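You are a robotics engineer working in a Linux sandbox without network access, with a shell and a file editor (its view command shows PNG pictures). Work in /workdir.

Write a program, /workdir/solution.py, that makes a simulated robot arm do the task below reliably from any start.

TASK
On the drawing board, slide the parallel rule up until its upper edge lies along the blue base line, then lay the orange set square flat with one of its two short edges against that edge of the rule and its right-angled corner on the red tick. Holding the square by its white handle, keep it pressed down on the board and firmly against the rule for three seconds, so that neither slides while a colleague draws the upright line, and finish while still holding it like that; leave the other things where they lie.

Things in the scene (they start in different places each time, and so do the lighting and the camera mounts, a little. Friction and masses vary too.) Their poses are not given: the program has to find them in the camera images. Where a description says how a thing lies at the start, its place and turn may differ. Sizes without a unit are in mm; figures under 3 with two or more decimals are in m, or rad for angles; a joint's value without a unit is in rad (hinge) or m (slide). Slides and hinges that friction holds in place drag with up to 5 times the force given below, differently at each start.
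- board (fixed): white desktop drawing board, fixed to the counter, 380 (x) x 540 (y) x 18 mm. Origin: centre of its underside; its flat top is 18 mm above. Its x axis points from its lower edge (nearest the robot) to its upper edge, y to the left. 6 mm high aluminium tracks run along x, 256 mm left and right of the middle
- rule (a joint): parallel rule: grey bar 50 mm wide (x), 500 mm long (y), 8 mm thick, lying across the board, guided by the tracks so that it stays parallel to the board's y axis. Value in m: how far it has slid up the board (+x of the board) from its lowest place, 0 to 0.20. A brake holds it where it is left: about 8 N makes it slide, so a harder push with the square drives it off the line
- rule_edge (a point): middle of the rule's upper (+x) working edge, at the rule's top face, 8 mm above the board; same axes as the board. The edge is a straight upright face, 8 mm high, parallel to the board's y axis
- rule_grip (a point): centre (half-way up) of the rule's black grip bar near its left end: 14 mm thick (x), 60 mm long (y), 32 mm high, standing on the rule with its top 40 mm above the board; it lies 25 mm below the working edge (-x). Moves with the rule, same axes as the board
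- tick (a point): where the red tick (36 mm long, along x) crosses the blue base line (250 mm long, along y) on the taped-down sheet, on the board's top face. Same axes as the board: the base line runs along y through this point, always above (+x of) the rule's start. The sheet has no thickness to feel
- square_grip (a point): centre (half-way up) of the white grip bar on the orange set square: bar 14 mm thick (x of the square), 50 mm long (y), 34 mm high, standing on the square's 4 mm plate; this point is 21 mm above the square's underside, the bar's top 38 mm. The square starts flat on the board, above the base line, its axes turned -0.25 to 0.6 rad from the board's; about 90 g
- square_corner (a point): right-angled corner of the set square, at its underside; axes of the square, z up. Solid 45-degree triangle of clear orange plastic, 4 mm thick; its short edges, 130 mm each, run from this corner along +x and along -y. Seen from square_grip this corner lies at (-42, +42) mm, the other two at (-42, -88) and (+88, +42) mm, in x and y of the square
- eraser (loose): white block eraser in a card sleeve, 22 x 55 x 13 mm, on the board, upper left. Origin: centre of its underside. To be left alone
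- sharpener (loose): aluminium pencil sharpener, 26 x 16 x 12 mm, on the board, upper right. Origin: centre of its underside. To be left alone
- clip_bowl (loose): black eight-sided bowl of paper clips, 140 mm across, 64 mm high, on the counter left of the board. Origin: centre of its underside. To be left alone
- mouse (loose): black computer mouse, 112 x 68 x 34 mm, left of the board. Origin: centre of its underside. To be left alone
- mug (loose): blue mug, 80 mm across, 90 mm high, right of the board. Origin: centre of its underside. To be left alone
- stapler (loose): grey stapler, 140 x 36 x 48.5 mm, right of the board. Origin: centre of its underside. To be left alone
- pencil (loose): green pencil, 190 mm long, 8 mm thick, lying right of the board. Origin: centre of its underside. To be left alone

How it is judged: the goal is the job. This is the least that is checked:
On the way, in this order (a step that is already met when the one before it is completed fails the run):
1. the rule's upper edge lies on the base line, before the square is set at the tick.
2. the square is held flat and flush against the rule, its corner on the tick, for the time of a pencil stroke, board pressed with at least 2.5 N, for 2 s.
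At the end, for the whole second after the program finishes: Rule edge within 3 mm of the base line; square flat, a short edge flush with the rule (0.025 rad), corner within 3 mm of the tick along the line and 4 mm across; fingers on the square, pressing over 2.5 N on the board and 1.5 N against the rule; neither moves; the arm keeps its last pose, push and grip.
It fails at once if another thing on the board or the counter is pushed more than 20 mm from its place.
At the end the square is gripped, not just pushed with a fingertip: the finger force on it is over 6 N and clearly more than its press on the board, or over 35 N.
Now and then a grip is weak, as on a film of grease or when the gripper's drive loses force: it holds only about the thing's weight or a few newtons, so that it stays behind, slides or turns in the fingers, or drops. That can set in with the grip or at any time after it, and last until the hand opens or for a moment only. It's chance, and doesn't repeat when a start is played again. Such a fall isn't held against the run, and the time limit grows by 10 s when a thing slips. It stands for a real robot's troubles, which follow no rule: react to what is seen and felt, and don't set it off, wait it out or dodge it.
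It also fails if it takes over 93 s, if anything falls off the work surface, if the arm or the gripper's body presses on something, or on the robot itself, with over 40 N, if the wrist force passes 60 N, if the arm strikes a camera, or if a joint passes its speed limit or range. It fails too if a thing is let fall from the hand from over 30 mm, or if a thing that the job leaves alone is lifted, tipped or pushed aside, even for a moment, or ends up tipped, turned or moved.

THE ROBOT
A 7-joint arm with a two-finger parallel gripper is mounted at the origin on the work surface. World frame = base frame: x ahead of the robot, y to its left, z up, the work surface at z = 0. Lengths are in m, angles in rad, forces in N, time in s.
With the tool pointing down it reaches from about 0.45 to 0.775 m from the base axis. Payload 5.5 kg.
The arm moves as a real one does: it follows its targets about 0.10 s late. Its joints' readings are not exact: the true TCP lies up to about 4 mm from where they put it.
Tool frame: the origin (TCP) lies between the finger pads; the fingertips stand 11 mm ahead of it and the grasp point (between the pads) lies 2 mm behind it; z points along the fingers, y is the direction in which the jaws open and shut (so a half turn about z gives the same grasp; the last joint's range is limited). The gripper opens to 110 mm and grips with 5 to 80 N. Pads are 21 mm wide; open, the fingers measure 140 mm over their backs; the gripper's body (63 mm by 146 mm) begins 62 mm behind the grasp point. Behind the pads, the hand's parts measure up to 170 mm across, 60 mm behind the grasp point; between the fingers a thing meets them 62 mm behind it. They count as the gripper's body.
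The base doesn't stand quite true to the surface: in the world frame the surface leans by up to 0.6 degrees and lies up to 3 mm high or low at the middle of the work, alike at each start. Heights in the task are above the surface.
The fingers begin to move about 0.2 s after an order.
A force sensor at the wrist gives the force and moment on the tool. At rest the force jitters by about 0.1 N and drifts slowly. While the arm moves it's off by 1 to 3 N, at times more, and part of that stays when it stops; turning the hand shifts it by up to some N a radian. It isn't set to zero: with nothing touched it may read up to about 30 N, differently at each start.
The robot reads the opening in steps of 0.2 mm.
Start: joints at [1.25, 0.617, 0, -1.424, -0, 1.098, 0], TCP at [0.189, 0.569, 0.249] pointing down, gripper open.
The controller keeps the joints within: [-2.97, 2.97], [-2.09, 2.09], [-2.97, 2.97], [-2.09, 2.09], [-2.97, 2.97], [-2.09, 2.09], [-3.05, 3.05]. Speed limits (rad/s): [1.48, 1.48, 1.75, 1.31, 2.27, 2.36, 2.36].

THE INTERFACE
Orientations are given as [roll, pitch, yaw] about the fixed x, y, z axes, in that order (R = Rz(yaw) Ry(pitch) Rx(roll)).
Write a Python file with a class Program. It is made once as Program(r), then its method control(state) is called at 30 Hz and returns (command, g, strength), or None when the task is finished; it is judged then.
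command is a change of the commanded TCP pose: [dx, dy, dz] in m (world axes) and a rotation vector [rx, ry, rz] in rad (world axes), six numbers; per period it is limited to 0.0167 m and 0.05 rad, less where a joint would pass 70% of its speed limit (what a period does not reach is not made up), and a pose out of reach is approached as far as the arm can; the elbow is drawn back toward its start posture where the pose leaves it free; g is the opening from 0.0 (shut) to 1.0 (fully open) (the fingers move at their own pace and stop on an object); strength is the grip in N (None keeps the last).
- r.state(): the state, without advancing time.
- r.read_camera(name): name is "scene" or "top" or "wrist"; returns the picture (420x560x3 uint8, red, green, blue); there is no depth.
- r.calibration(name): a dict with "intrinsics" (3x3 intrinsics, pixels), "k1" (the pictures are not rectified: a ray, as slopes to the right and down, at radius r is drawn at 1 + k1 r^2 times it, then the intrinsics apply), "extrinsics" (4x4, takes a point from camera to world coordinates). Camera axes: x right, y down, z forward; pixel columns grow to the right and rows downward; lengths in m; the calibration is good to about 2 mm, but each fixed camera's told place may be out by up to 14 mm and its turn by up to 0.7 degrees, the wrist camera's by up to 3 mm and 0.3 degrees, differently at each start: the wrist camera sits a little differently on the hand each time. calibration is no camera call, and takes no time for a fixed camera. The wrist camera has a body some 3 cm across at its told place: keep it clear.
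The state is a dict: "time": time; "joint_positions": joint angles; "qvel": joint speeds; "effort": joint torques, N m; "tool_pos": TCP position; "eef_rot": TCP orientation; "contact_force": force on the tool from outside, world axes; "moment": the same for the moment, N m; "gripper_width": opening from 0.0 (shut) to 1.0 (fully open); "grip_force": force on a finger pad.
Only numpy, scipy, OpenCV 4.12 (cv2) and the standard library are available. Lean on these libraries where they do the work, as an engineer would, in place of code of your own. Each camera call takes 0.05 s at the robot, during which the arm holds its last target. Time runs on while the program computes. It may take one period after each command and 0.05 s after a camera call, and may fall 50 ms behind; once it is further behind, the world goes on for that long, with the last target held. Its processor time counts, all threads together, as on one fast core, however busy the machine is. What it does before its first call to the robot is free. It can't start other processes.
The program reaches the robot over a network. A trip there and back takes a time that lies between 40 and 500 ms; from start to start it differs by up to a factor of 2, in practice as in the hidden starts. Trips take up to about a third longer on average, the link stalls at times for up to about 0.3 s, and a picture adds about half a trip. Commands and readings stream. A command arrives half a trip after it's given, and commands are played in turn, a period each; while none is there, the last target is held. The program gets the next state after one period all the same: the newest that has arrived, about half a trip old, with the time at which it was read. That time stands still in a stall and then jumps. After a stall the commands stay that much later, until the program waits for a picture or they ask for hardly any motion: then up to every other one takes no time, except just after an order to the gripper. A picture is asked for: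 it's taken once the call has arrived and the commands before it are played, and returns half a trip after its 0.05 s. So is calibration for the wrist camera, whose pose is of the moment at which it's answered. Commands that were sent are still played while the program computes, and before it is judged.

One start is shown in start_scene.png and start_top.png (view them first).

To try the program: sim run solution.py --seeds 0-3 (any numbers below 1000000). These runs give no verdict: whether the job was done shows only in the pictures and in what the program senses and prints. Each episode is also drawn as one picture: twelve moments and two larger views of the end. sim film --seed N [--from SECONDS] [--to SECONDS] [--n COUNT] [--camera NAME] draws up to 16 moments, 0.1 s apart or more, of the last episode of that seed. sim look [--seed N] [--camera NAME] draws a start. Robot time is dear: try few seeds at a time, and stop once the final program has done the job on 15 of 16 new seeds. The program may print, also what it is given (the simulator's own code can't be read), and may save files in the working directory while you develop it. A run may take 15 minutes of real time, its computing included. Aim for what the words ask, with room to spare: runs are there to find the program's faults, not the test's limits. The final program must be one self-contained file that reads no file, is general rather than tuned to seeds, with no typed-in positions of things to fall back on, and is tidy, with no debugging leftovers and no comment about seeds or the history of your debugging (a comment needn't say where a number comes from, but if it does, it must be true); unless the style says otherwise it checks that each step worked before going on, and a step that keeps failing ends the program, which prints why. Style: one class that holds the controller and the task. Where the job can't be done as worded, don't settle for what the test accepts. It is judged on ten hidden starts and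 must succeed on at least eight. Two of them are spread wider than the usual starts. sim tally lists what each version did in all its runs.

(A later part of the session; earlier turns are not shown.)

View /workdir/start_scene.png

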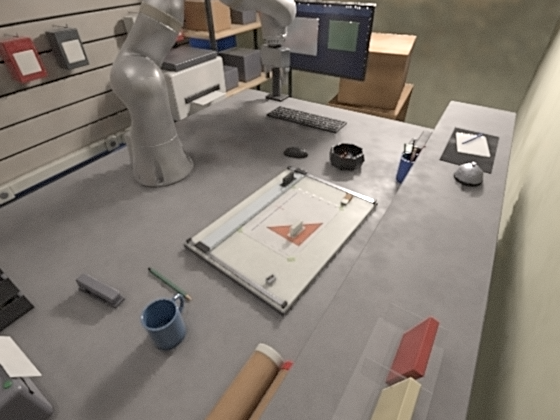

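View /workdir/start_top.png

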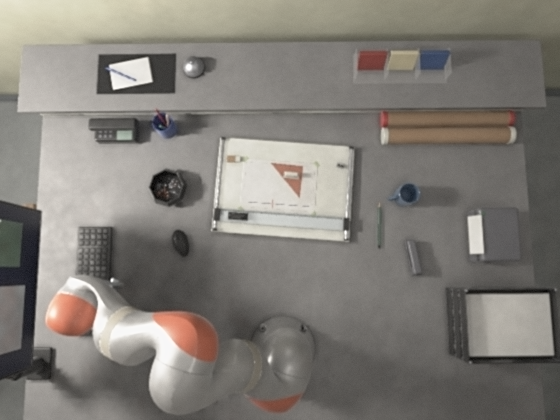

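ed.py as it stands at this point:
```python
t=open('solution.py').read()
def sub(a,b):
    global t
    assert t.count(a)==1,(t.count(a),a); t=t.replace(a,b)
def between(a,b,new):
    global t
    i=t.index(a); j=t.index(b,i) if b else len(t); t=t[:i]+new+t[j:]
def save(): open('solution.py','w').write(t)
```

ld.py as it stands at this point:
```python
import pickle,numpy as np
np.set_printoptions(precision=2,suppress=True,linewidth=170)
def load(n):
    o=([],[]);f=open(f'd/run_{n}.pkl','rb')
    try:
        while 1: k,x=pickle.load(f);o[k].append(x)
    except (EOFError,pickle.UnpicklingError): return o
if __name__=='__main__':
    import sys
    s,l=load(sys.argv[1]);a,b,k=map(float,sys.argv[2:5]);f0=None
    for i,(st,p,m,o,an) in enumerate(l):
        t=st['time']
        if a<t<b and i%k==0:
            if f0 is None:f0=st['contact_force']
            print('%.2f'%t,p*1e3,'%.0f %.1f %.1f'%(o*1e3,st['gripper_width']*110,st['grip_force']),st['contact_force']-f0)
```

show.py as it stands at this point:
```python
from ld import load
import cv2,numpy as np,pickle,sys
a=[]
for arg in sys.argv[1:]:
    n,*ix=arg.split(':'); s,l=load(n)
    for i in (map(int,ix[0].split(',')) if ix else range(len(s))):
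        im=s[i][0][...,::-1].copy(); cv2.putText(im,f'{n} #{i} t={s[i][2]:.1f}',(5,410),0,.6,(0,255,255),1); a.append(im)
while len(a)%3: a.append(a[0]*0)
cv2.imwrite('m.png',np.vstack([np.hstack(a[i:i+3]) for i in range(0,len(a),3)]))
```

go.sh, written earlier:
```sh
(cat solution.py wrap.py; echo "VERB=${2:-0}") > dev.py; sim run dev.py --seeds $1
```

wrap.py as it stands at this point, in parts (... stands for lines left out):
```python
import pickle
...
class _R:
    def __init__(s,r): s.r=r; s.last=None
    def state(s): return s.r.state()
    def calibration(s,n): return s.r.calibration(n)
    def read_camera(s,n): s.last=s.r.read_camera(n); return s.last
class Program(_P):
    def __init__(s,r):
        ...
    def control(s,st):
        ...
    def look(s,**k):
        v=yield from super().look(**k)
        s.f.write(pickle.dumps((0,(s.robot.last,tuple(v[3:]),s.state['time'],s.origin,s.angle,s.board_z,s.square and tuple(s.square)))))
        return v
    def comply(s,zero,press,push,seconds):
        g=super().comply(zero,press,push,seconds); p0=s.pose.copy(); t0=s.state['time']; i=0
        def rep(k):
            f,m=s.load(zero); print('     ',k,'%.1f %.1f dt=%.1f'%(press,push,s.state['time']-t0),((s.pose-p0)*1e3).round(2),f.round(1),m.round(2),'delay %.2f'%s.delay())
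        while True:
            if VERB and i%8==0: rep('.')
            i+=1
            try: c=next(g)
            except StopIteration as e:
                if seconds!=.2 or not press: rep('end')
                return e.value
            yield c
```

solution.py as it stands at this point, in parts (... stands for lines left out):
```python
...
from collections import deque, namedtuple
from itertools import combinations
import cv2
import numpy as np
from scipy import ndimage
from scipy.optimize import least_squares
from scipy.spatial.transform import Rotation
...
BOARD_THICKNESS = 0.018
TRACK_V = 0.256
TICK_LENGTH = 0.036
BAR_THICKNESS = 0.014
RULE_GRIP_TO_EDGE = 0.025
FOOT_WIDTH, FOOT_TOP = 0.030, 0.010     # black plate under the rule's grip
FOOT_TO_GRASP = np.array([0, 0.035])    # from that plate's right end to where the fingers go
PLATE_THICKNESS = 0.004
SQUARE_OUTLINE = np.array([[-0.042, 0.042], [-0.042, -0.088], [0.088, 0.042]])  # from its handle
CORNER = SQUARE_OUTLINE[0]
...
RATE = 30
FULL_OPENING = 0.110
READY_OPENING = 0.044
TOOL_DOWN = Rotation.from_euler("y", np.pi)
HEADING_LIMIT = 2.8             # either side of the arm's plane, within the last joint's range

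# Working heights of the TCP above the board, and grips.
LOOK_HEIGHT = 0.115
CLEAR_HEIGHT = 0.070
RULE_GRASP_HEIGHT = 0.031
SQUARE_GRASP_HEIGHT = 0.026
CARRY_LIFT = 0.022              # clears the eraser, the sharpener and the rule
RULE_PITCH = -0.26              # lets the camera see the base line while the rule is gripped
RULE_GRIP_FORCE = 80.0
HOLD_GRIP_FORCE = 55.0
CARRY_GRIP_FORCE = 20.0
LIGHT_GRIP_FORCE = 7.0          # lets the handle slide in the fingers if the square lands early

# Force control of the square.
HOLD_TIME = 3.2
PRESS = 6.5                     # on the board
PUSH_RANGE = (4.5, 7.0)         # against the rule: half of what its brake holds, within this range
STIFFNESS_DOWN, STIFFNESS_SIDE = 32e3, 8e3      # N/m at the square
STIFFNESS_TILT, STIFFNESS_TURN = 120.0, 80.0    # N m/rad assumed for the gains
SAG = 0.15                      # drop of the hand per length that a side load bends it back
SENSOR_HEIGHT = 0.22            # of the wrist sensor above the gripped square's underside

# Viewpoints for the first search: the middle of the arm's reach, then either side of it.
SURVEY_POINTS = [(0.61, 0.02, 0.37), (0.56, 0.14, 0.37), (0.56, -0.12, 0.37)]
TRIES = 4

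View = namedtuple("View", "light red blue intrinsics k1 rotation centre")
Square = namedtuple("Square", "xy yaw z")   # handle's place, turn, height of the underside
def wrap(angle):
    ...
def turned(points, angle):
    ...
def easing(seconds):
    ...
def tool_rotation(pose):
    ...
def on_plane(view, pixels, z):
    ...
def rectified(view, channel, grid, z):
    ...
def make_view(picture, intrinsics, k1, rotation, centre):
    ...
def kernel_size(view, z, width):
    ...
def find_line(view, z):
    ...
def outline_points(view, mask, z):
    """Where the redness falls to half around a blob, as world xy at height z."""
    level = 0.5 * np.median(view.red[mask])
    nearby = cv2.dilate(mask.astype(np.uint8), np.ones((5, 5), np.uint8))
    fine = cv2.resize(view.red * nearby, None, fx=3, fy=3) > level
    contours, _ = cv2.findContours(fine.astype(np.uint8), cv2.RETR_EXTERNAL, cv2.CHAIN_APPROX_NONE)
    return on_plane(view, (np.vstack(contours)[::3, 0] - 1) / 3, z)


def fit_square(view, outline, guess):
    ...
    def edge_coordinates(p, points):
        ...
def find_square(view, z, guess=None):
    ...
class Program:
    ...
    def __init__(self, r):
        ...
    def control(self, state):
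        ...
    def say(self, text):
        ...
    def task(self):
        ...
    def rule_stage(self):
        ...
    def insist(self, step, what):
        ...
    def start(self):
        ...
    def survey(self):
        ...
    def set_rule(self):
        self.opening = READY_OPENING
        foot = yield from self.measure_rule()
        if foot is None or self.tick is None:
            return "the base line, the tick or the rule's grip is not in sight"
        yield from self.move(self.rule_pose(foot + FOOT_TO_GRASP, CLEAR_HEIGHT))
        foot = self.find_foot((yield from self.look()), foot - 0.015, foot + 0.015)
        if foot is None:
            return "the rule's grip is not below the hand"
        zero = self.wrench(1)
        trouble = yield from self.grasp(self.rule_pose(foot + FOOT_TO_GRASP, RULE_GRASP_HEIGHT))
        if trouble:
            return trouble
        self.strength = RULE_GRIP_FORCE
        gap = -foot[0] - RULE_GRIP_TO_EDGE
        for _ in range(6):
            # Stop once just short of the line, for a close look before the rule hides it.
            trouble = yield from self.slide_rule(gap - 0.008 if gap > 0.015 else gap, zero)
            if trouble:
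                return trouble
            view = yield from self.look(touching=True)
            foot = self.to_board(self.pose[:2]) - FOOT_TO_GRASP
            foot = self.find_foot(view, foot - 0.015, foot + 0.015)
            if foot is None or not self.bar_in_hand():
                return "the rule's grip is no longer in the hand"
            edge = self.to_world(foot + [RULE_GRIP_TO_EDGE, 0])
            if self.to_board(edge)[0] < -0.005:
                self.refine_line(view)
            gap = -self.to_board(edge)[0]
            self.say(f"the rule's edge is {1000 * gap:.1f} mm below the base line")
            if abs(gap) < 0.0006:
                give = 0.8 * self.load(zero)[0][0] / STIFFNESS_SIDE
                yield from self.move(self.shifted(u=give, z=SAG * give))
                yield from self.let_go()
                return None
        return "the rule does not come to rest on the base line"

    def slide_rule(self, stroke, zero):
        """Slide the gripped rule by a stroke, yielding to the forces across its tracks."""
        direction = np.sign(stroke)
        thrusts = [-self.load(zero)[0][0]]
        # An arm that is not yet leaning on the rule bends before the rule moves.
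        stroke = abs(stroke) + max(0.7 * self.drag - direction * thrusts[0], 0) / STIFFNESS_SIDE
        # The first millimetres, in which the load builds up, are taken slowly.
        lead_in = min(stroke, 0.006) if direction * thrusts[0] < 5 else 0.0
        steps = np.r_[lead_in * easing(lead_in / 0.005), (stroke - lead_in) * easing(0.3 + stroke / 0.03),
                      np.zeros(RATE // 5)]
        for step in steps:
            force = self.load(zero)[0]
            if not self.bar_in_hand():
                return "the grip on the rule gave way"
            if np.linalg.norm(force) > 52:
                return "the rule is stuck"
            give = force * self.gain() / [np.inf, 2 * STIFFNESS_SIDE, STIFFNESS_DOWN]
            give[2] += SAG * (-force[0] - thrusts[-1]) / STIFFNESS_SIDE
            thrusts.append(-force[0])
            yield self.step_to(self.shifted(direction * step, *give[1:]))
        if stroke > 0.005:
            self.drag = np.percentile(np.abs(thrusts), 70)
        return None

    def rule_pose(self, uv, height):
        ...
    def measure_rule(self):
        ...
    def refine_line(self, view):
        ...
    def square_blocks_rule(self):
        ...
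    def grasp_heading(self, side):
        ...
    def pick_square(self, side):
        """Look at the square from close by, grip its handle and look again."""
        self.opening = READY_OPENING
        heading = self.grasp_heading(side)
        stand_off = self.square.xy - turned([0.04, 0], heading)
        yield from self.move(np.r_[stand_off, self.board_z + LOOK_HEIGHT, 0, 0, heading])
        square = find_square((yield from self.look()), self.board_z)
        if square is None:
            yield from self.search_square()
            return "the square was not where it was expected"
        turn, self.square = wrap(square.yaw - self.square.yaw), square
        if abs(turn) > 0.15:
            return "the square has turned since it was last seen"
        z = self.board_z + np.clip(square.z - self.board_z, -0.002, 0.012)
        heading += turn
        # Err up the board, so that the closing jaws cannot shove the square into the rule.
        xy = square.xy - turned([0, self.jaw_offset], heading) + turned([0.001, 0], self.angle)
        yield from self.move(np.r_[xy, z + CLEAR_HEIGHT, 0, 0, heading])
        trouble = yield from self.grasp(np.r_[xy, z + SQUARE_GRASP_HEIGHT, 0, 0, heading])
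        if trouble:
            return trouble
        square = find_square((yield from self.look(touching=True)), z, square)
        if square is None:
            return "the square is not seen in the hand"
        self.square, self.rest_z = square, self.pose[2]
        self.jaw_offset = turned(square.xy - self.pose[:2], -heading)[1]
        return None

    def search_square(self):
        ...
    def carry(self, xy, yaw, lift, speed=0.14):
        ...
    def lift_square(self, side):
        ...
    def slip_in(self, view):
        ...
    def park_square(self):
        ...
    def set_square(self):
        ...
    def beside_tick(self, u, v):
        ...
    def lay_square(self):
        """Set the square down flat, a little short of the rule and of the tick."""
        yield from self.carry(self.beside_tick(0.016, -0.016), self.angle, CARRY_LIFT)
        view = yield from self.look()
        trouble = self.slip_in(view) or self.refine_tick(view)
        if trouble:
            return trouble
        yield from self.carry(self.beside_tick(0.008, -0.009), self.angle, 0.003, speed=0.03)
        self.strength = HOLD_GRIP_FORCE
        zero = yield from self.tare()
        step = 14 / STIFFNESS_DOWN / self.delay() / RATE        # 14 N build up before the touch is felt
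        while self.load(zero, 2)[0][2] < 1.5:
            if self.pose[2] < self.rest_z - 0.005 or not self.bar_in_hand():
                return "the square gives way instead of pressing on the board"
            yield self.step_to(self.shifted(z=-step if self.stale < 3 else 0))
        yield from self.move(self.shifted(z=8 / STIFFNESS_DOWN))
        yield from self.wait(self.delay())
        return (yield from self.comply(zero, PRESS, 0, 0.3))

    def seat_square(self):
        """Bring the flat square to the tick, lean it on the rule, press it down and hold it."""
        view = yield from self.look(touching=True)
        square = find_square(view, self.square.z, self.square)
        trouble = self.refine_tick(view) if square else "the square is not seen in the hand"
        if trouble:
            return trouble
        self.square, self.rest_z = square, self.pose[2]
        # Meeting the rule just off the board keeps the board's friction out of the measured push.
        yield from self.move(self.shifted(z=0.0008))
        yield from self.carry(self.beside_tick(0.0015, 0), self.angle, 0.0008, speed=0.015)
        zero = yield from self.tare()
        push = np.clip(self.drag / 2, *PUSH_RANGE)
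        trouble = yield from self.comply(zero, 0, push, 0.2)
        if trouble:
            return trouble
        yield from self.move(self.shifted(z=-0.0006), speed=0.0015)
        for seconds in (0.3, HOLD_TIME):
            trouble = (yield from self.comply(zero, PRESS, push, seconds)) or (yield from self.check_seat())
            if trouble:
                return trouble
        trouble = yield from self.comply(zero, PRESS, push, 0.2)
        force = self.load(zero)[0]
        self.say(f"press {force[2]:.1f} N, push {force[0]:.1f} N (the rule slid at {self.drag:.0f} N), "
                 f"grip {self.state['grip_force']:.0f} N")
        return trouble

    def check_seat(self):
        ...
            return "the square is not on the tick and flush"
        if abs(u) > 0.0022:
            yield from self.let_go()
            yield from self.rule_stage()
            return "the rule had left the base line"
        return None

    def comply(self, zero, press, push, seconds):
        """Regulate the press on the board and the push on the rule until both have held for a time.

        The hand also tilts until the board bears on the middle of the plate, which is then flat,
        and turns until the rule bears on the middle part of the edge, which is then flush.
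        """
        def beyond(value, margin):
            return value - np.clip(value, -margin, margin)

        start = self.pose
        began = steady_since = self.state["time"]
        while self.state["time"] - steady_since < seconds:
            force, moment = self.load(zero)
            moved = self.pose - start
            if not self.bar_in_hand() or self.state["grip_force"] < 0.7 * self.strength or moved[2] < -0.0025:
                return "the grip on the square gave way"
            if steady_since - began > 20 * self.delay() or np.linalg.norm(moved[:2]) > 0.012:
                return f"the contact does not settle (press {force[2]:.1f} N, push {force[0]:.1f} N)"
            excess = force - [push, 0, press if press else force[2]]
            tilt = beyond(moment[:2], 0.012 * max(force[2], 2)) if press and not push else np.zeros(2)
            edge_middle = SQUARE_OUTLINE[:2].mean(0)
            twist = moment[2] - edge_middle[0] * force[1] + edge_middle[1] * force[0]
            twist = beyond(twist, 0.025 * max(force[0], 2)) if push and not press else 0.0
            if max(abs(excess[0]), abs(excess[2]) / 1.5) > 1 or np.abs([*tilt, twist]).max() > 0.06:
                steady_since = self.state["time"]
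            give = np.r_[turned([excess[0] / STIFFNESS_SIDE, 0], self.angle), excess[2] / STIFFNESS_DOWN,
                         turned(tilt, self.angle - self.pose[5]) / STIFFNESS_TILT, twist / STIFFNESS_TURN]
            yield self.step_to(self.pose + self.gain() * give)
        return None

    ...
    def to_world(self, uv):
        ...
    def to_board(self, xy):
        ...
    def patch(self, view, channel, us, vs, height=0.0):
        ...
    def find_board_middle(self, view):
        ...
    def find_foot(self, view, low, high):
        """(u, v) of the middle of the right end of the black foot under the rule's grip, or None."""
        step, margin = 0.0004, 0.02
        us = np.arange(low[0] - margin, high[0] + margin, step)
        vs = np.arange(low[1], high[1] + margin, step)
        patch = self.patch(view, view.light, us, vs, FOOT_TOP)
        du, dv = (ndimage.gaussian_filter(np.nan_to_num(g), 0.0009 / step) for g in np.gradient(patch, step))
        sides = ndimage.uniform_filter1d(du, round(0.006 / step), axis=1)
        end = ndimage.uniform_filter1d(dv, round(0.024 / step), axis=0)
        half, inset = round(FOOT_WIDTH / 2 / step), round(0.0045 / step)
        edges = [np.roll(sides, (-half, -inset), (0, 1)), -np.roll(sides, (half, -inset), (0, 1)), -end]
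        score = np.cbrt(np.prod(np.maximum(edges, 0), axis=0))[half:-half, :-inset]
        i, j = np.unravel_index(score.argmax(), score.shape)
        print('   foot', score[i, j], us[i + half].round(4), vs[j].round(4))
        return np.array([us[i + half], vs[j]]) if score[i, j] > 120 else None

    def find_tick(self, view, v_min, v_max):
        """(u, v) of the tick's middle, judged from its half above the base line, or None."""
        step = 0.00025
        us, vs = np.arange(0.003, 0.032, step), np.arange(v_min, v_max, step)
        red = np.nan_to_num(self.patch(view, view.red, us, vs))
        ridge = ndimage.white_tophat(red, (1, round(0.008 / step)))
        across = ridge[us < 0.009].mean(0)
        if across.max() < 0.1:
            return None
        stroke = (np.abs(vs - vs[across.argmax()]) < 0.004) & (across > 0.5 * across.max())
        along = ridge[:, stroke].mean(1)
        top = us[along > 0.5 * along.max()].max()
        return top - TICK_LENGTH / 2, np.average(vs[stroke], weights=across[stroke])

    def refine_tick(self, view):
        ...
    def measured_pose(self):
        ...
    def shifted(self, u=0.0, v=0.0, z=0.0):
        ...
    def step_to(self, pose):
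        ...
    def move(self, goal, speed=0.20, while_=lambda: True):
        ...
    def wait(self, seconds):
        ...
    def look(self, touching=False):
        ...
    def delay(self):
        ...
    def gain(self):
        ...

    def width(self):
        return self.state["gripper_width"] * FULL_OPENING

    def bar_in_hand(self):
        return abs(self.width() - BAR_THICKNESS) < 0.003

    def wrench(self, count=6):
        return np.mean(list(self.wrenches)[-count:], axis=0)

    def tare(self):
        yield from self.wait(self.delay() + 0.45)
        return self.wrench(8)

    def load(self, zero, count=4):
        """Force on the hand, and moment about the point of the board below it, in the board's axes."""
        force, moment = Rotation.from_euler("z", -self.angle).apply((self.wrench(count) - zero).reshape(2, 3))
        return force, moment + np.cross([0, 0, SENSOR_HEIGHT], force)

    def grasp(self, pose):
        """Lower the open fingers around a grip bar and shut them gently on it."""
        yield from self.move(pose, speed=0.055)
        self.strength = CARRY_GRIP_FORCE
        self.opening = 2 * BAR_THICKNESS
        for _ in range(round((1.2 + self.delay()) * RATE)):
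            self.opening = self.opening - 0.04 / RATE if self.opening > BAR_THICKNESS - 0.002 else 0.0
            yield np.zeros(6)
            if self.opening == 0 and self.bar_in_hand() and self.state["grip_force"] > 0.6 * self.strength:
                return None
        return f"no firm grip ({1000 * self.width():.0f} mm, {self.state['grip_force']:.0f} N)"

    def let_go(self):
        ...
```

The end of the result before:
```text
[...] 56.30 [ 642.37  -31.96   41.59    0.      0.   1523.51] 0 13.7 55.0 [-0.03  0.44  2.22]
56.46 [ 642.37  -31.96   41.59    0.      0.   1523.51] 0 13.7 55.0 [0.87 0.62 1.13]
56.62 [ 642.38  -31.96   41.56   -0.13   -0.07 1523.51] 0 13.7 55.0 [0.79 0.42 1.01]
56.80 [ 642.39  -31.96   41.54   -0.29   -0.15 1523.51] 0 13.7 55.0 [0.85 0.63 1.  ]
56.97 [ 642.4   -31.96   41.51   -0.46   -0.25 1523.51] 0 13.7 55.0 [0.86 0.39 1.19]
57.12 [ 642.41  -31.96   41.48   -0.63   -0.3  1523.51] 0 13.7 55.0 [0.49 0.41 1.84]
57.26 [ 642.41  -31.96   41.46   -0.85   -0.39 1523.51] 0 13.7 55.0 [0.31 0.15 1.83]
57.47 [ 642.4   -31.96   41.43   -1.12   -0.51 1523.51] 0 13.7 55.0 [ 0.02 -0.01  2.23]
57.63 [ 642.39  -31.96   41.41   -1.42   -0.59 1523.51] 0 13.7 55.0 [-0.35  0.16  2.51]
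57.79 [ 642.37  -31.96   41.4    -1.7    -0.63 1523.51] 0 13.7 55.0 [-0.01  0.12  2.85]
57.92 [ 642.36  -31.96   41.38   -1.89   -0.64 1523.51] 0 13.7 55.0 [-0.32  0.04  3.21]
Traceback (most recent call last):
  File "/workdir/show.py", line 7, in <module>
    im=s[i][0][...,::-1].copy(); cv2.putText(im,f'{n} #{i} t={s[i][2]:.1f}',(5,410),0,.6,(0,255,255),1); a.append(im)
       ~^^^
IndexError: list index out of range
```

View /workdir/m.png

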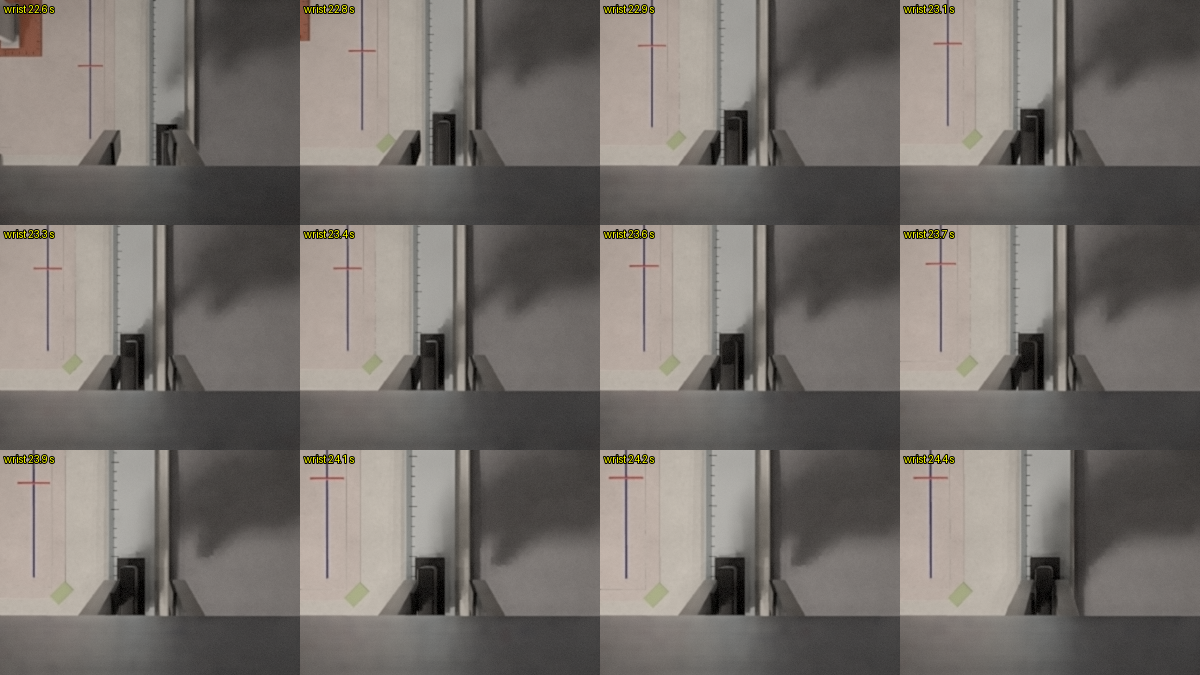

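```bash
cd /workdir; python3 - <<'E'
from ed import *
sub('CARRY_GRIP_FORCE = 20.0','CARRY_GRIP_FORCE = 14.0')
sub('LIGHT_GRIP_FORCE = 7.0 ','LIGHT_GRIP_FORCE = 6.0 ')
sub('CARRY_LIFT = 0.022','CARRY_LIFT = 0.018')
sub('SQUARE_GRASP_HEIGHT = 0.026','SQUARE_GRASP_HEIGHT = 0.025')
sub('32e3, 8e3 ','25e3, 8e3 ')
sub('120.0, 80.0 ','80.0, 80.0  ')
sub('SENSOR_HEIGHT = 0.22 ','SENSOR_HEIGHT = 0.21 ')
sub('level = 0.5 * np','level = EDGE_LEVEL * np')
sub('''TRIES = 4
''','''EDGE_LEVEL = 0.42               # share of a thing's redness in a pixel that it half covers
TRIES = 4
''')
sub('Where the redness falls to half around a blob, as','The outline of a red blob, finer than a pixel, as')
sub('along > 0.5 * along.max()','along > EDGE_LEVEL * along[us < 0.009].mean()')
between('    def grasp(self',None,'''    def grasp(self, pose, strength):
        """Lower the open fingers around a grip bar, shut them gently on it, then tighten the grip."""
        yield from self.move(pose, speed=0.06)
        self.opening, self.strength = 2 * BAR_THICKNESS, CARRY_GRIP_FORCE
        while self.opening > BAR_THICKNESS - 0.002:
            self.opening -= 0.04 / RATE
            yield np.zeros(6)
        self.opening = 0.0
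        for _ in range(round((1.0 + 2 * self.delay()) * RATE)):
            yield np.zeros(6)
            if self.state["grip_force"] > 0.4 * CARRY_GRIP_FORCE and self.width() < BAR_THICKNESS + 0.009:
                self.strength = strength
                if self.grip_is_firm():
                    return None
        return f"no firm grip ({1000 * self.width():.0f} mm, {self.state['grip_force']:.0f} N)"

    def let_go(self):
        """Lower a held square onto the board, open the fingers and rise clear of the grip bars."""
        self.strength = LIGHT_GRIP_FORCE
        if self.rest_z is not None and self.pose[2] > self.rest_z + 0.001:
            yield from self.wait(self.delay())
            yield from self.carry(self.square.xy, self.square.yaw, 0.0005, speed=0.035)
        self.rest_z = None
        self.opening = np.clip(self.width(), READY_OPENING, FULL_OPENING)
        for _ in range(3 * RATE):
            yield np.zeros(6)
            if self.width() > BAR_THICKNESS + 0.008:
                break
        else:
            raise RuntimeError("the fingers do not open")
        rise = self.board_z + CLEAR_HEIGHT - self.pose[2]
        if rise > 0:
            yield from self.move(self.shifted(z=rise))
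''')
sub('''    def wrench(''','''    def grip_is_firm(self):
        return self.bar_in_hand() and self.state["grip_force"] > 0.7 * self.strength

    def wrench(''')
sub('''if not self.bar_in_hand() or self.state["grip_force"] < 0.7 * self.strength or moved''','if not self.grip_is_firm() or moved')
sub('RULE_GRASP_HEIGHT))\n','RULE_GRASP_HEIGHT), RULE_GRIP_FORCE)\n')
sub('        self.strength = RULE_GRIP_FORCE\n','')
sub('SQUARE_GRASP_HEIGHT, 0, 0, heading])','SQUARE_GRASP_HEIGHT, 0, 0, heading], CARRY_GRIP_FORCE)')
sub('''-heading)[1]
        return None''','''-heading)[1]
        return None if self.grip_is_firm() else "the grip on the square gave way"''')
between('''        yield from self.carry(self.beside_tick(0.008''','    def seat_square','''        zero = self.wrench(2)
        yield from self.carry(self.beside_tick(0.008, -0.009), self.angle, 0.002, speed=0.03)
        yield from self.wait(self.delay())
        step = 16 / STIFFNESS_DOWN / self.delay() / RATE        # some 16 N build up before the touch is felt
        while self.load(zero, 2)[0][2] < 3:
            if self.pose[2] < self.rest_z - 0.004 or not self.grip_is_firm():
                return "the square gives way instead of pressing on the board"
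            yield self.step_to(self.shifted(z=-step if self.stale < 3 else 0))
        yield from self.move(self.shifted(z=8 / STIFFNESS_DOWN))
        self.strength = HOLD_GRIP_FORCE
        yield from self.wait(self.delay())
        yield from self.wait_for(self.grip_is_firm, 0.8)
        return (yield from self.comply(zero, PRESS, 0, 0.2))

''')
sub('''    def look(''','''    def wait_for(self, condition, seconds):
        for _ in range(round(seconds * RATE)):
            if condition():
                return True
            yield np.zeros(6)
        return False

    def look(''')
between('        for _ in range(3 * RATE)','        rise =','''        if not (yield from self.wait_for(lambda: self.width() > BAR_THICKNESS + 0.008, 3)):
            raise RuntimeError("the fingers do not open")
''')
between('        for _ in range(round((1.0 + 2','        return f"no firm','''        touched = yield from self.wait_for(lambda: self.state["grip_force"] > 0.4 * self.strength, 1.4)
        if touched and self.width() < BAR_THICKNESS + 0.009:
            self.strength = strength
            if (yield from self.wait_for(self.grip_is_firm, 1.2)):
                return None
''')
sub('self.shifted(z=-0.0006), speed=0.0015','self.shifted(z=-0.0008), speed=0.002')
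sub("beyond(moment[:2], 0.012 * max(force[2], 2)) if press and not push else","beyond(moment[:2], 0.012 * force[2]) if press and force[2] > 1 + push / 3 else")
sub("""            if max(abs(excess[0]), abs(excess[2]) / 1.5) > 1 or np.abs([*tilt, twist]).max() > 0.06:""","""            if abs(excess[0]) > 1.2 or abs(excess[2]) > 2 or np.abs([*tilt, twist]).max() > slack:""")
sub("def comply(self, zero, press, push, seconds):","def comply(self, zero, press, push, seconds, slack=0.08):")
between('        for seconds in (0.3','        force = self.load(zero)[0]\n        self.say','''        for seconds, slack in ((0.3, 0.08), (HOLD_TIME, 0.2)):
            trouble = ((yield from self.comply(zero, PRESS, push, seconds, slack))
                       or (yield from self.check_seat()))
            if trouble:
                return trouble
        trouble = yield from self.comply(zero, PRESS, push, 0.2, slack)
''')
sub('PRESS = 6.5 ','PRESS = 7.0 ')
save()
E
sh go.sh 1,8,12,16
```

```text
seed 1: ran (51.75 s)
  peaks (forces smoothed over 0.04 s; joint_speed as a share of its limit): {'wrist_N': 15.19, 'joint_speed': 0.62}
  printed:
    d/run_274454.pkl
       foot 221.79926 -0.0548 0.1224
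       foot 233.74867 -0.0554 0.1218
       foot 252.41289 -0.0316 0.1214
     12.4 s: the rule's edge is 6.6 mm below the base line
       foot 251.28249 -0.0254 0.1213
     13.9 s: the rule's edge is 0.4 mm below the base line
     15.0 s: done: slide the rule onto the base line
       slip 0.00036106124060716893
     26.2 s: done: turn the square round
     33.5 s: the grip on the square gave way
       slip 0.0016320011577923843
       slip 0.001023256378452006
       tick (np.float64(-0.006749999999999992), np.float64(0.04547278369061383)) 0.050588099093553524
       tick (np.float64(0.0002500000000000141), np.float64(0.04550194138290553)) 0.04547278369061383
          end 0.0 6.1 dt=2.4 [-1.23 -0.14  0.    0.    0.   -2.48] [ 5.8 -0.7 -1. ] [ 0.   -0.07 -0.03] delay 0.39
    Traceback (most recent call last):
      File "/workdir/dev.py", line 791, in control
        try: c=super().control(st)
               ~~~~~~~~~~~~~~~^^^^
      File "/workdir/dev.py", line 253, in control
        return next(self.steps), self.opening / FULL_OPENING, self.strength
               ~~~~^^^^^^^^^^^^
      File "/workdir/dev.py", line 269, in task
        yield from self.insist(self.set_square, "hold the square at the tick")
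      File "/workdir/dev.py", line 279, in insist
        trouble = yield from step()
                  ^^^^^^^^^^^^^^^^^
      File "/workdir/dev.py", line 499, in set_square
        trouble = yield from stage
                  ^^^^^^^^^^^^^^^^
      File "/workdir/dev.py", line 547, in seat_square
        trouble = ((yield from self.comply(zero, PRESS, push, seconds, slack))
                               ~~~~~~~~~~~^^^^^^^^^^^^^^^^^^^^^^^^^^^^^^^^^^^
    TypeError: Program.comply() takes 5 positional arguments but 6 were given
    
    board_z 0.0170 angle 0.111 origin [ 0.5182 -0.0044] jaw 0.0031
seed 8: ran (52.73 s)
  peaks (forces smoothed over 0.04 s; joint_speed as a share of its limit): {'wrist_N': 17.01, 'joint_speed': 0.67}
  printed:
    d/run_310382.pkl
       slip 0.0006544300126059555
     15.9 s: done: move the square out of the rule's way
       foot 357.26987 -0.0864 0.1328
       foot 412.42538 -0.0866 0.1326
       foot 467.68127 -0.032 0.1321
     28.5 s: the rule's edge is 7.0 mm below the base line
       foot 477.41586 -0.0254 0.1325
     30.1 s: the rule's edge is 0.4 mm below the base line
     31.4 s: done: slide the rule onto the base line
       slip 0.0018847156458750014
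       slip 0.0016484550337925175
       tick (np.float64(-0.0037499999999999895), np.float64(-0.004008559574522416)) 0.00021941903331037773
       tick (np.float64(1.3877787807814457e-17), np.float64(-0.0040107655509825)) -0.004008559574522416
          end 0.0 6.0 dt=1.6 [-0.77 -0.05  0.    0.    0.   -0.41] [ 5.2 -0.1 -1.5] [-0.01 -0.09 -0.03] delay 0.50
    Traceback (most recent call last):
      File "/workdir/dev.py", line 791, in control
        try: c=super().control(st)
               ~~~~~~~~~~~~~~~^^^^
      File "/workdir/dev.py", line 253, in control
        return next(self.steps), self.opening / FULL_OPENING, self.strength
               ~~~~^^^^^^^^^^^^
      File "/workdir/dev.py", line 269, in task
        yield from self.insist(self.set_square, "hold the square at the tick")
      File "/workdir/dev.py", line 279, in insist
        trouble = yield from step()
                  ^^^^^^^^^^^^^^^^^
      File "/workdir/dev.py", line 499, in set_square
        trouble = yield from stage
                  ^^^^^^^^^^^^^^^^
      File "/workdir/dev.py", line 547, in seat_square
        trouble = ((yield from self.comply(zero, PRESS, push, seconds, slack))
                               ~~~~~~~~~~~^^^^^^^^^^^^^^^^^^^^^^^^^^^^^^^^^^^
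    TypeError: Program.comply() takes 5 positional arguments but 6 were given
    
    board_z 0.0164 angle 0.067 origin [0.5253 0.049 ] jaw 0.0015
seed 12: ran (38.17 s)
  peaks (forces smoothed over 0.04 s; joint_speed as a share of its limit): {'wrist_N': 13.61, 'joint_speed': 0.64}
  printed:
    d/run_293985.pkl
       foot 433.81616 -0.0776 0.1324
       foot 425.26785 -0.0778 0.1322
       foot 445.7018 -0.0332 0.1311
     14.2 s: the rule's edge is 8.0 mm below the base line
       foot 460.17963 -0.0246 0.131
     15.7 s: the rule's edge is -0.4 mm below the base line
     16.9 s: done: slide the rule onto the base line
       slip 0.000750284073206875
       slip 0.0020356294000194453
       tick (np.float64(-0.001999999999999988), np.float64(-0.03001535171764217)) -0.029127902542310416
       tick (np.float64(1.3877787807814457e-17), np.float64(-0.030028549096172544)) -0.03001535171764217
          end 0.0 6.3 dt=2.0 [-1.01  0.08  0.    0.    0.   -1.4 ] [ 6.2 -0.7 -1.5] [ 0.02 -0.08 -0.05] delay 0.43
    Traceback (most recent call last):
      File "/workdir/dev.py", line 791, in control
        try: c=super().control(st)
               ~~~~~~~~~~~~~~~^^^^
      File "/workdir/dev.py", line 253, in control
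        return next(self.steps), self.opening / FULL_OPENING, self.strength
               ~~~~^^^^^^^^^^^^
      File "/workdir/dev.py", line 269, in task
        yield from self.insist(self.set_square, "hold the square at the tick")
      File "/workdir/dev.py", line 279, in insist
        trouble = yield from step()
                  ^^^^^^^^^^^^^^^^^
      File "/workdir/dev.py", line 499, in set_square
        trouble = yield from stage
                  ^^^^^^^^^^^^^^^^
      File "/workdir/dev.py", line 547, in seat_square
        trouble = ((yield from self.comply(zero, PRESS, push, seconds, slack))
                               ~~~~~~~~~~~^^^^^^^^^^^^^^^^^^^^^^^^^^^^^^^^^^^
    TypeError: Program.comply() takes 5 positional arguments but 6 were given
    
    board_z 0.0196 angle -0.077 origin [0.6227 0.1084] jaw 0.0009
seed 16: ran (58.1 s)
  peaks (forces smoothed over 0.04 s; joint_speed as a share of its limit): {'wrist_N': 18.51, 'joint_speed': 0.67}
  printed:
    d/run_283645.pkl
       slip 0.001034192632829778
     13.4 s: done: move the square out of the rule's way
       foot 246.53052 -0.1012 0.1364
       foot 283.8244 -0.101 0.1366
       foot 308.89856 -0.0328 0.136
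     25.7 s: the rule's edge is 7.9 mm below the base line
       foot 310.6594 -0.025 0.1363
     27.1 s: the rule's edge is 0.0 mm below the base line
     28.3 s: done: slide the rule onto the base line
       slip 0.0012120408640207136
       slip 0.0012276565853081012
       tick (np.float64(-0.0027499999999999886), np.float64(-0.008985077936524637)) -0.002766729452524382
     39.4 s: the square gives way instead of pressing on the board
       slip 0.0036498187532686965
       slip 0.0009454965583521602
       tick (np.float64(1.3877787807814457e-17), np.float64(-0.008775697028388079)) -0.008985077936524637
       tick (np.float64(1.3877787807814457e-17), np.float64(-0.008980804004007355)) -0.008775697028388079
          end 0.0 6.2 dt=2.1 [-1.01  0.04  0.    0.    0.   -2.68] [ 6.  -1.  -1.1] [ 0.   -0.08 -0.03] delay 0.39
    Traceback (most recent call last):
      File "/workdir/dev.py", line 791, in control
        try: c=super().control(st)
               ~~~~~~~~~~~~~~~^^^^
      File "/workdir/dev.py", line 253, in control
        return next(self.steps), self.opening / FULL_OPENING, self.strength
               ~~~~^^^^^^^^^^^^
      File "/workdir/dev.py", line 269, in task
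        yield from self.insist(self.set_square, "hold the square at the tick")
      File "/workdir/dev.py", line 279, in insist
        trouble = yield from step()
                  ^^^^^^^^^^^^^^^^^
      File "/workdir/dev.py", line 499, in set_square
        trouble = yield from stage
                  ^^^^^^^^^^^^^^^^
      File "/workdir/dev.py", line 547, in seat_square
        trouble = ((yield from self.comply(zero, PRESS, push, seconds, slack))
                               ~~~~~~~~~~~^^^^^^^^^^^^^^^^^^^^^^^^^^^^^^^^^^^
    TypeError: Program.comply() takes 5 positional arguments but 6 were given
    
    board_z 0.0174 angle -0.036 origin [0.517 0.035] jaw 0.0011
seed 1 drawn, picture: /workdir/pics/film_16_1.png
seed 8 drawn, picture: /workdir/pics/film_16_8.png
seed 12 drawn, picture: /workdir/pics/film_16_12.png
seed 16 drawn, picture: /workdir/pics/film_16_16.png
4 run
```

```bash
cd /workdir; sed -i 's/def comply(s,zero,press,push,seconds):/def comply(s,zero,press,push,seconds,*a):/; s/super().comply(zero,press,push,seconds)/super().comply(zero,press,push,seconds,*a)/; s/if seconds!=.2 or not press:/if seconds!=.2 or not a:/' wrap.py; python3 ld.py 274454 32 34.2 4; echo; python3 ld.py 283645 37.5 40.5 4; python3 show.py 274454:2,3,4,7,8,-1 283645:1,6,8 310382:1,3,-1
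```

View /workdir/m.png

```text
32.04 [ 629.94    4.52   43.72    0.      0.   1681.48] 27 44.1 0.0 [0. 0. 0.]
32.16 [ 629.94    4.52   43.72    0.      0.   1681.48] 21 44.1 0.0 [-0.15  0.01 -0.66]
32.29 [ 629.94    4.52   43.72    0.      0.   1681.48] 16 44.1 0.0 [-0.04  0.09 -0.06]
32.43 [ 629.94    4.52   43.72    0.      0.   1681.48] 11 43.4 0.0 [-0.29  0.46  0.39]
32.56 [ 629.94    4.52   43.72    0.      0.   1681.48] 0 25.4 0.0 [-0.12  0.3   0.32]
32.70 [ 629.94    4.52   43.72    0.      0.   1681.48] 0 18.7 0.0 [-0.28  0.36  0.66]
32.83 [ 629.94    4.52   43.72    0.      0.   1681.48] 0 13.9 14.0 [-0.72 -0.08  2.84]
32.97 [ 629.94    4.52   43.72    0.      0.   1681.48] 0 13.9 14.0 [-0.61 -0.03  2.  ]
33.11 [ 629.94    4.52   43.72    0.      0.   1681.48] 0 13.9 2.4 [0.01 0.31 0.66]
33.58 [ 629.94    4.52   43.72    0.      0.   1681.48] 44 13.9 2.3 [-0.23  0.34  0.61]
33.70 [ 629.94    4.52   43.72    0.      0.   1681.48] 44 13.9 6.0 [-0.47  0.37  1.09]
33.83 [ 629.94    4.52   43.72    0.      0.   1681.48] 44 13.9 6.0 [-0.18 -0.01  0.6 ]
33.97 [ 629.94    4.52   46.11    0.      0.   1681.48] 44 36.0 0.0 [-0.22 -0.01  0.42]
34.08 [ 629.94    4.52   60.74    0.      0.   1681.48] 44 43.4 0.0 [-0.4   0.25  0.36]

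37.58 [ 576.61  -27.89   62.54    0.      0.   1538.53] 0 13.9 14.0 [0. 0. 0.]
37.69 [ 576.61  -27.89   62.54    0.      0.   1538.53] 0 13.9 14.0 [0.09 1.38 0.46]
38.33 [ 575.49  -27.77   60.88    0.      0.   1538.53] 0 13.9 14.0 [1.01 1.27 0.04]
38.46 [ 572.84  -27.48   56.91    0.      0.   1538.53] 0 13.9 14.0 [1.05 1.32 0.04]
38.59 [ 569.67  -27.14   52.17    0.      0.   1538.53] 0 13.9 14.0 [1.36 1.18 0.47]
38.72 [ 567.01  -26.85   48.21    0.      0.   1538.53] 0 13.9 14.0 [ 0.61  1.28 -0.1 ]
38.86 [ 565.89  -26.73   46.54    0.      0.   1538.53] 0 13.9 14.0 [ 0.52  2.41 -0.36]
38.98 [ 565.89  -26.73   46.54    0.      0.   1538.53] 0 13.9 14.0 [ 0.31  1.31 -0.27]
39.12 [ 565.89  -26.73   46.54    0.      0.   1538.53] 0 13.9 14.0 [ 0.49  1.18 -0.07]
39.25 [ 565.89  -26.73   46.54    0.      0.   1538.53] 0 13.9 14.0 [ 0.87  1.38 -0.26]
39.38 [ 565.89  -26.73   46.38    0.      0.   1538.53] 0 13.9 7.9 [0.89 1.5  0.06]
39.52 [ 565.89  -26.73   46.38    0.      0.   1538.53] 0 13.9 7.3 [ 0.79  1.61 -0.08]
39.65 [ 565.89  -26.73   46.38    0.      0.   1538.53] 0 13.9 6.0 [ 0.93  1.54 -0.11]
39.79 [ 565.89  -26.73   46.3     0.      0.   1538.53] 0 13.9 6.0 [0.97 1.48 0.09]
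39.90 [ 565.89  -26.73   45.31    0.      0.   1538.53] 0 13.9 6.0 [ 0.88  1.61 -0.01]
40.05 [ 565.89  -26.73   45.04    0.      0.   1538.53] 44 13.9 6.0 [0.79 1.38 0.03]
40.18 [ 565.89  -26.73   45.04    0.      0.   1538.53] 44 13.9 6.0 [ 0.94  1.75 -0.16]
40.32 [ 565.89  -26.73   45.04    0.      0.   1538.53] 44 13.9 6.0 [1.07 1.98 0.16]
40.45 [ 565.89  -26.73   45.04    0.      0.   1538.53] 44 13.9 6.0 [1.25 1.59 0.29]
```

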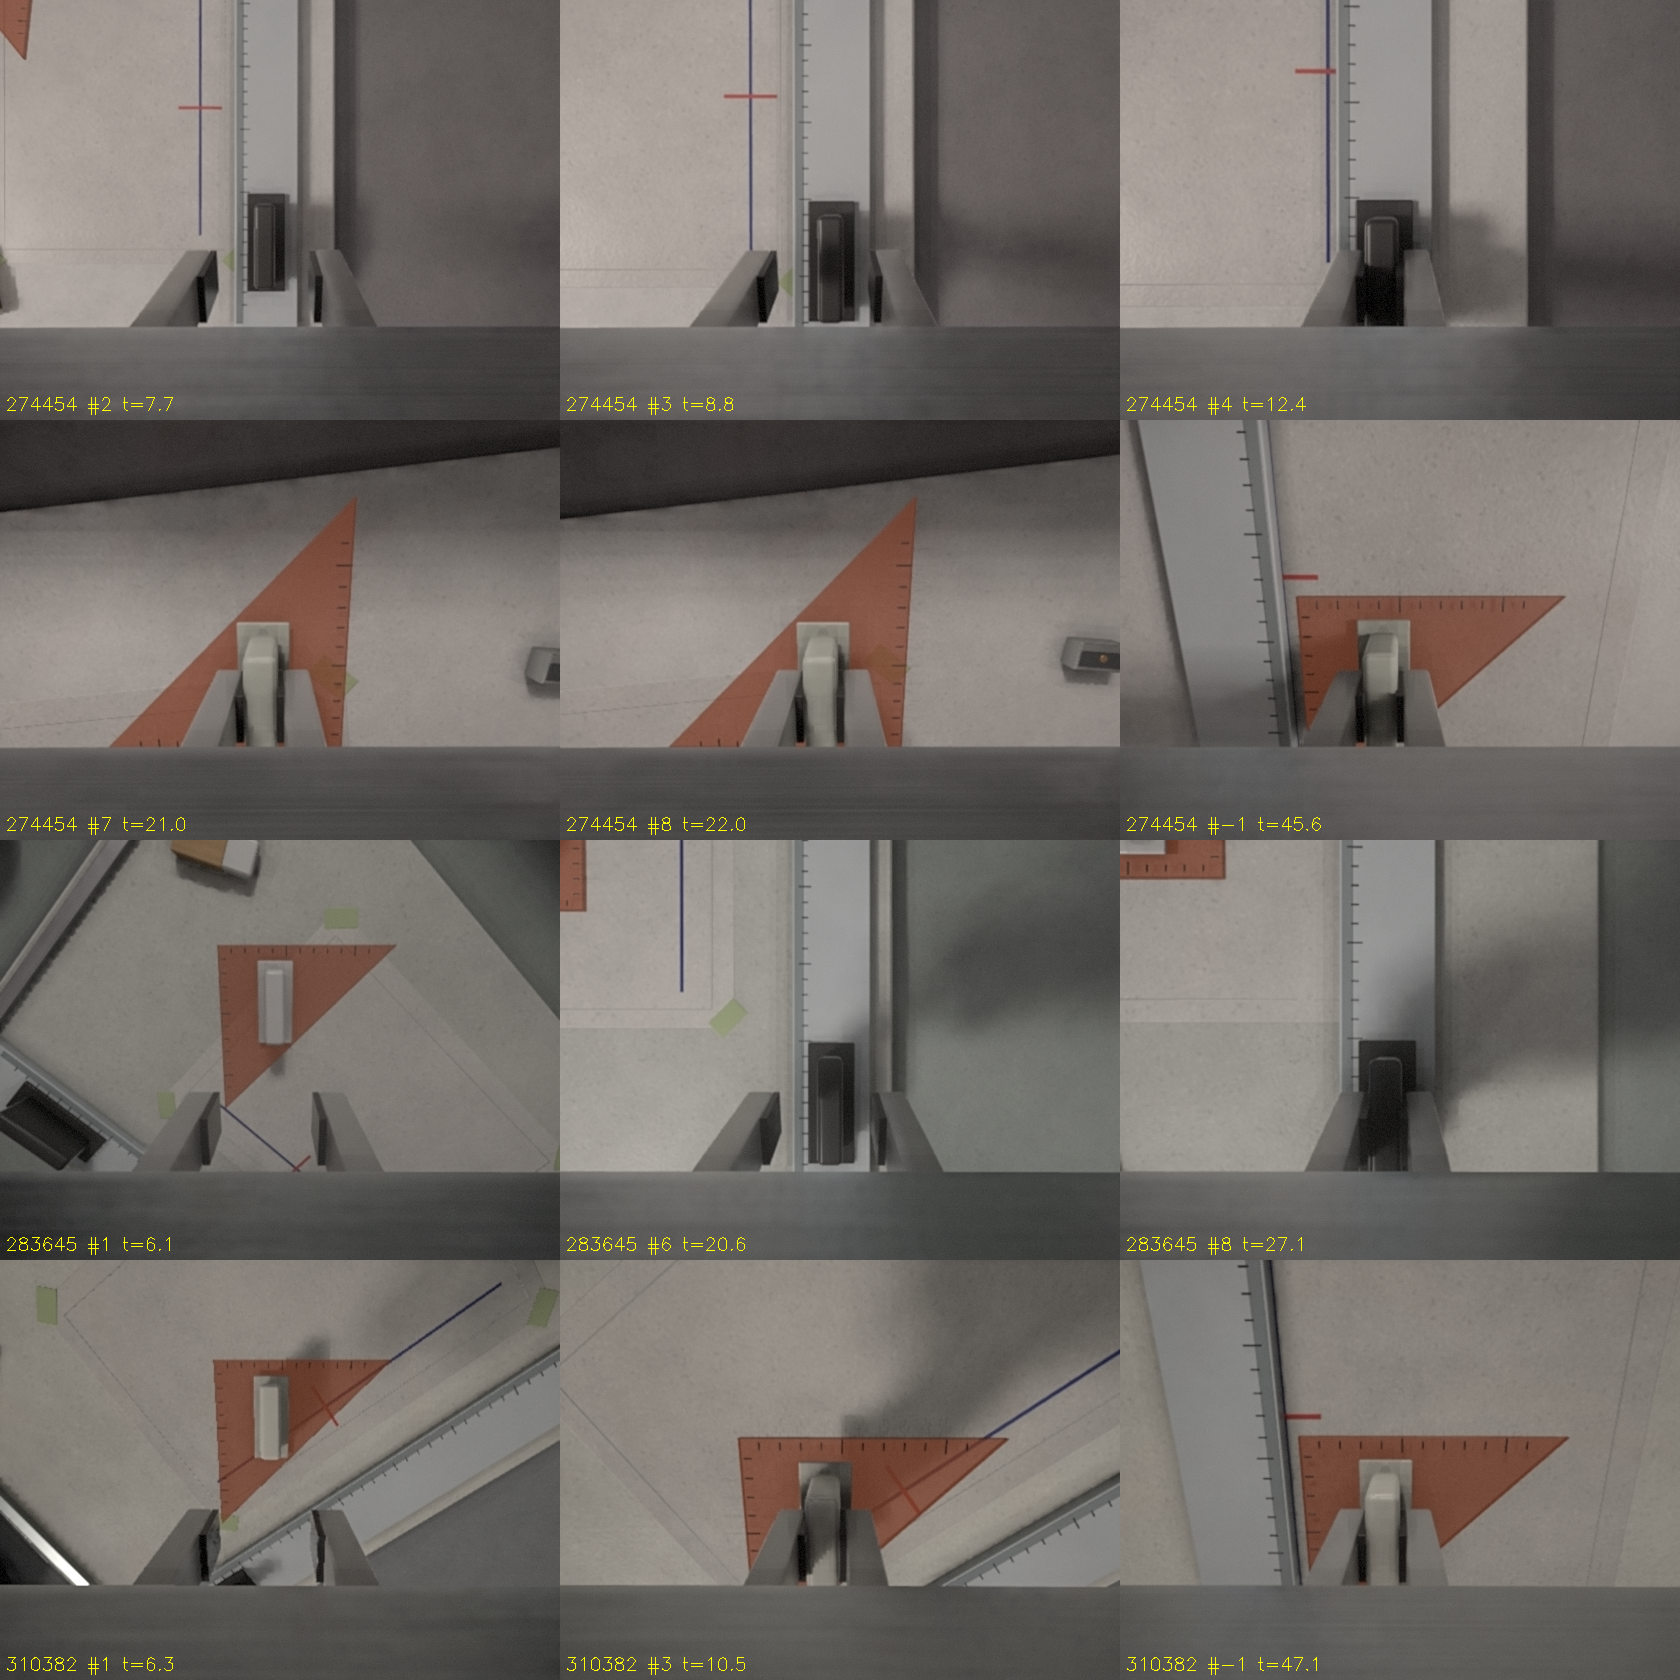

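```bash
cd /workdir; sed -i 's/^TRIES = 4/TRIES = 5/; s/score\[i, j\] > 120/score[i, j] > 100/' solution.py; sh go.sh 4,15,20,22
```

```text
seed 4: ran (46.0 s)
  peaks (forces smoothed over 0.04 s; joint_speed as a share of its limit): {'wrist_N': 13.87, 'joint_speed': 0.62}
  printed:
    d/run_277151.pkl
       foot 264.93488 -0.0656 0.1332
       foot 311.69672 -0.0658 0.133
       foot 314.87302 -0.0332 0.1327
     14.2 s: the rule's edge is 8.3 mm below the base line
       foot 307.2229 -0.025 0.1326
     15.8 s: the rule's edge is -0.0 mm below the base line
     17.0 s: done: slide the rule onto the base line
     22.3 s: the square is not seen in the hand
     27.5 s: the square is not seen in the hand
     32.8 s: the square is not seen in the hand
     38.2 s: the square is not seen in the hand
     43.4 s: the square is not seen in the hand
     44.4 s: giving up: could not turn the square round: the square is not seen in the hand
    board_z 0.0155 angle -0.097 origin [0.5769 0.0838] jaw 0.0000
seed 15: ran (50.27 s, 0.05 s of it while the program computed)
  peaks (forces smoothed over 0.04 s; joint_speed as a share of its limit): {'wrist_N': 16.21, 'joint_speed': 0.65}
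  printed:
    d/run_290408.pkl
       slip 0.0009801279752953418
     13.3 s: done: move the square out of the rule's way
       foot 263.25293 -0.096 0.1372
       foot 279.09183 -0.0958 0.137
       foot 306.61584 -0.0304 0.1362
     22.2 s: the rule's edge is 5.4 mm below the base line
       foot 301.49606 -0.025 0.1362
     23.6 s: the rule's edge is 0.0 mm below the base line
     24.7 s: done: slide the rule onto the base line
       slip 0.001010684508466142
       slip 0.0012592175423744856
       tick (np.float64(-0.007499999999999993), np.float64(0.06734234920980274)) 0.06959057801475137
          end 7.0 0.0 dt=0.6 [-0.04  0.    0.05 -0.68  0.    0.  ] [0.5 0.4 7.5] [-0.08 -0.16  0.01] delay 0.38
       tick (np.float64(0.0002500000000000141), np.float64(0.06731849638035002)) 0.06734234920980274
          end 0.0 6.1 dt=1.5 [-0.96  0.1   0.    0.    0.    0.  ] [ 5.4 -0.  -1.1] [-0.01 -0.11  0.06] delay 0.38
          end 7.0 6.1 dt=1.3 [-0.19  0.02 -0.21  0.    0.12  0.  ] [ 5.6 -0.5  6. ] [-0.05  0.06  0.07] delay 0.38
     44.7 s: the corner is 0.8 mm above and -0.2 mm left of the tick, skew -0.000 rad
          end 7.0 6.1 dt=3.2 [-0.08  0.01 -0.05  0.37  0.03  0.  ] [ 6.1 -0.7  7. ] [-0.07  0.06  0.08] delay 0.38
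     48.6 s: the corner is 0.8 mm above and -0.2 mm left of the tick, skew -0.000 rad
     48.8 s: press 7.0 N, push 6.1 N (the rule slid at 12 N), grip 55 N
     48.8 s: done: hold the square at the tick
    board_z 0.0177 angle -0.109 origin [0.5615 0.1536] jaw 0.0036
seed 20: ran (43.15 s)
  peaks (forces smoothed over 0.04 s; joint_speed as a share of its limit): {'wrist_N': 13.93, 'joint_speed': 0.65}
  printed:
    d/run_311177.pkl
       foot 302.21426 -0.0672 0.1328
       foot 338.32895 -0.0674 0.1322
       foot 338.40775 -0.0332 0.1316
     13.8 s: the rule's edge is 8.1 mm below the base line
       foot 330.83508 -0.025 0.1315
     15.3 s: the rule's edge is 0.0 mm below the base line
     16.4 s: done: slide the rule onto the base line
       slip 0.0016882491761016638
       slip 0.0011702910249741239
       tick (np.float64(-0.001999999999999988), np.float64(0.044962019933195284)) 0.047708688838675385
          end 7.0 0.0 dt=1.1 [-0.02 -0.   -0.1  -2.87 -0.46  0.  ] [ 0.5 -0.2  6.3] [ 0.08 -0.01 -0.  ] delay 0.36
       tick (np.float64(0.0002500000000000141), np.float64(0.04497656681150339)) 0.044962019933195284
          end 0.0 6.3 dt=0.5 [-0.4 -0.   0.   0.   0.   0. ] [ 0.1 -0.   0. ] [ 0.01  0.01 -0.  ] delay 0.36
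          end 7.0 6.3 dt=2.2 [-1.06 -0.01 -0.27  2.08 -0.44  0.  ] [ 5.7 -0.4  6.2] [ 0.03  0.13 -0.02] delay 0.36
     37.6 s: the corner is 0.4 mm above and 0.1 mm left of the tick, skew 0.000 rad
          end 7.0 6.3 dt=3.2 [-0.08 -0.   -0.05  0.3  -0.    0.  ] [ 6.3 -0.3  7. ] [ 0.03  0.08 -0.02] delay 0.36
     41.5 s: the corner is 0.4 mm above and 0.0 mm left of the tick, skew 0.000 rad
     41.7 s: press 7.1 N, push 6.0 N (the rule slid at 13 N), grip 55 N
     41.7 s: done: hold the square at the tick
    board_z 0.0182 angle 0.007 origin [0.589  0.0437] jaw 0.0005
seed 22: ran (64.79 s)
  peaks (forces smoothed over 0.04 s; joint_speed as a share of its limit): {'wrist_N': 14.33, 'joint_speed': 0.54}
  printed:
    d/run_277768.pkl
       foot 387.10815 -0.0904 0.1392
       foot 414.31552 -0.0906 0.1394
       foot 453.92294 -0.0336 0.1387
     16.6 s: the rule's edge is 8.7 mm below the base line
       foot 454.1844 -0.025 0.1386
     18.2 s: the rule's edge is 0.0 mm below the base line
     19.5 s: done: slide the rule onto the base line
     24.8 s: the grip on the square gave way
       slip 0.0018343174285755937
     37.5 s: done: turn the square round
       slip 0.001866800744318775
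       slip 0.0017526674476874282
       tick (np.float64(-0.0014999999999999875), np.float64(0.04620748675991914)) 0.04997181289682013
          end 7.0 0.0 dt=1.5 [ 0.01  0.   -0.09 -3.07 -0.24  0.  ] [0.1 0.3 6.3] [-0.05 -0.09 -0.  ] delay 0.48
       tick (np.float64(1.3877787807814457e-17), np.float64(0.04606234195147167)) 0.04620748675991914
          end 0.0 6.3 dt=2.7 [-1.56 -0.06  0.    0.    0.   -1.25] [ 5.8 -0.3 -1.6] [-0.01 -0.05 -0.06] delay 0.48
          end 7.0 6.3 dt=2.2 [-0.2  -0.01 -0.29  2.09  0.05  0.  ] [5.3 0.1 6.3] [-0.03  0.1  -0.02] delay 0.48
     58.9 s: the corner is 0.2 mm above and 0.1 mm left of the tick, skew -0.002 rad
          end 7.0 6.3 dt=3.2 [-0.07 -0.   -0.06  0.37  0.02  0.  ] [6.1 0.2 7.1] [-0.05  0.08 -0.02] delay 0.48
     63.0 s: the corner is 0.2 mm above and 0.1 mm left of the tick, skew -0.002 rad
     63.2 s: press 7.0 N, push 6.1 N (the rule slid at 13 N), grip 55 N
     63.2 s: done: hold the square at the tick
    board_z 0.0167 angle 0.041 origin [ 0.5694 -0.0141] jaw 0.0001
seed 4 drawn, picture: /workdir/pics/film_20_4.png
seed 15 drawn, picture: /workdir/pics/film_20_15.png
seed 20 drawn, picture: /workdir/pics/film_20_20.png
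seed 22 drawn, picture: /workdir/pics/film_20_22.png
4 run
```

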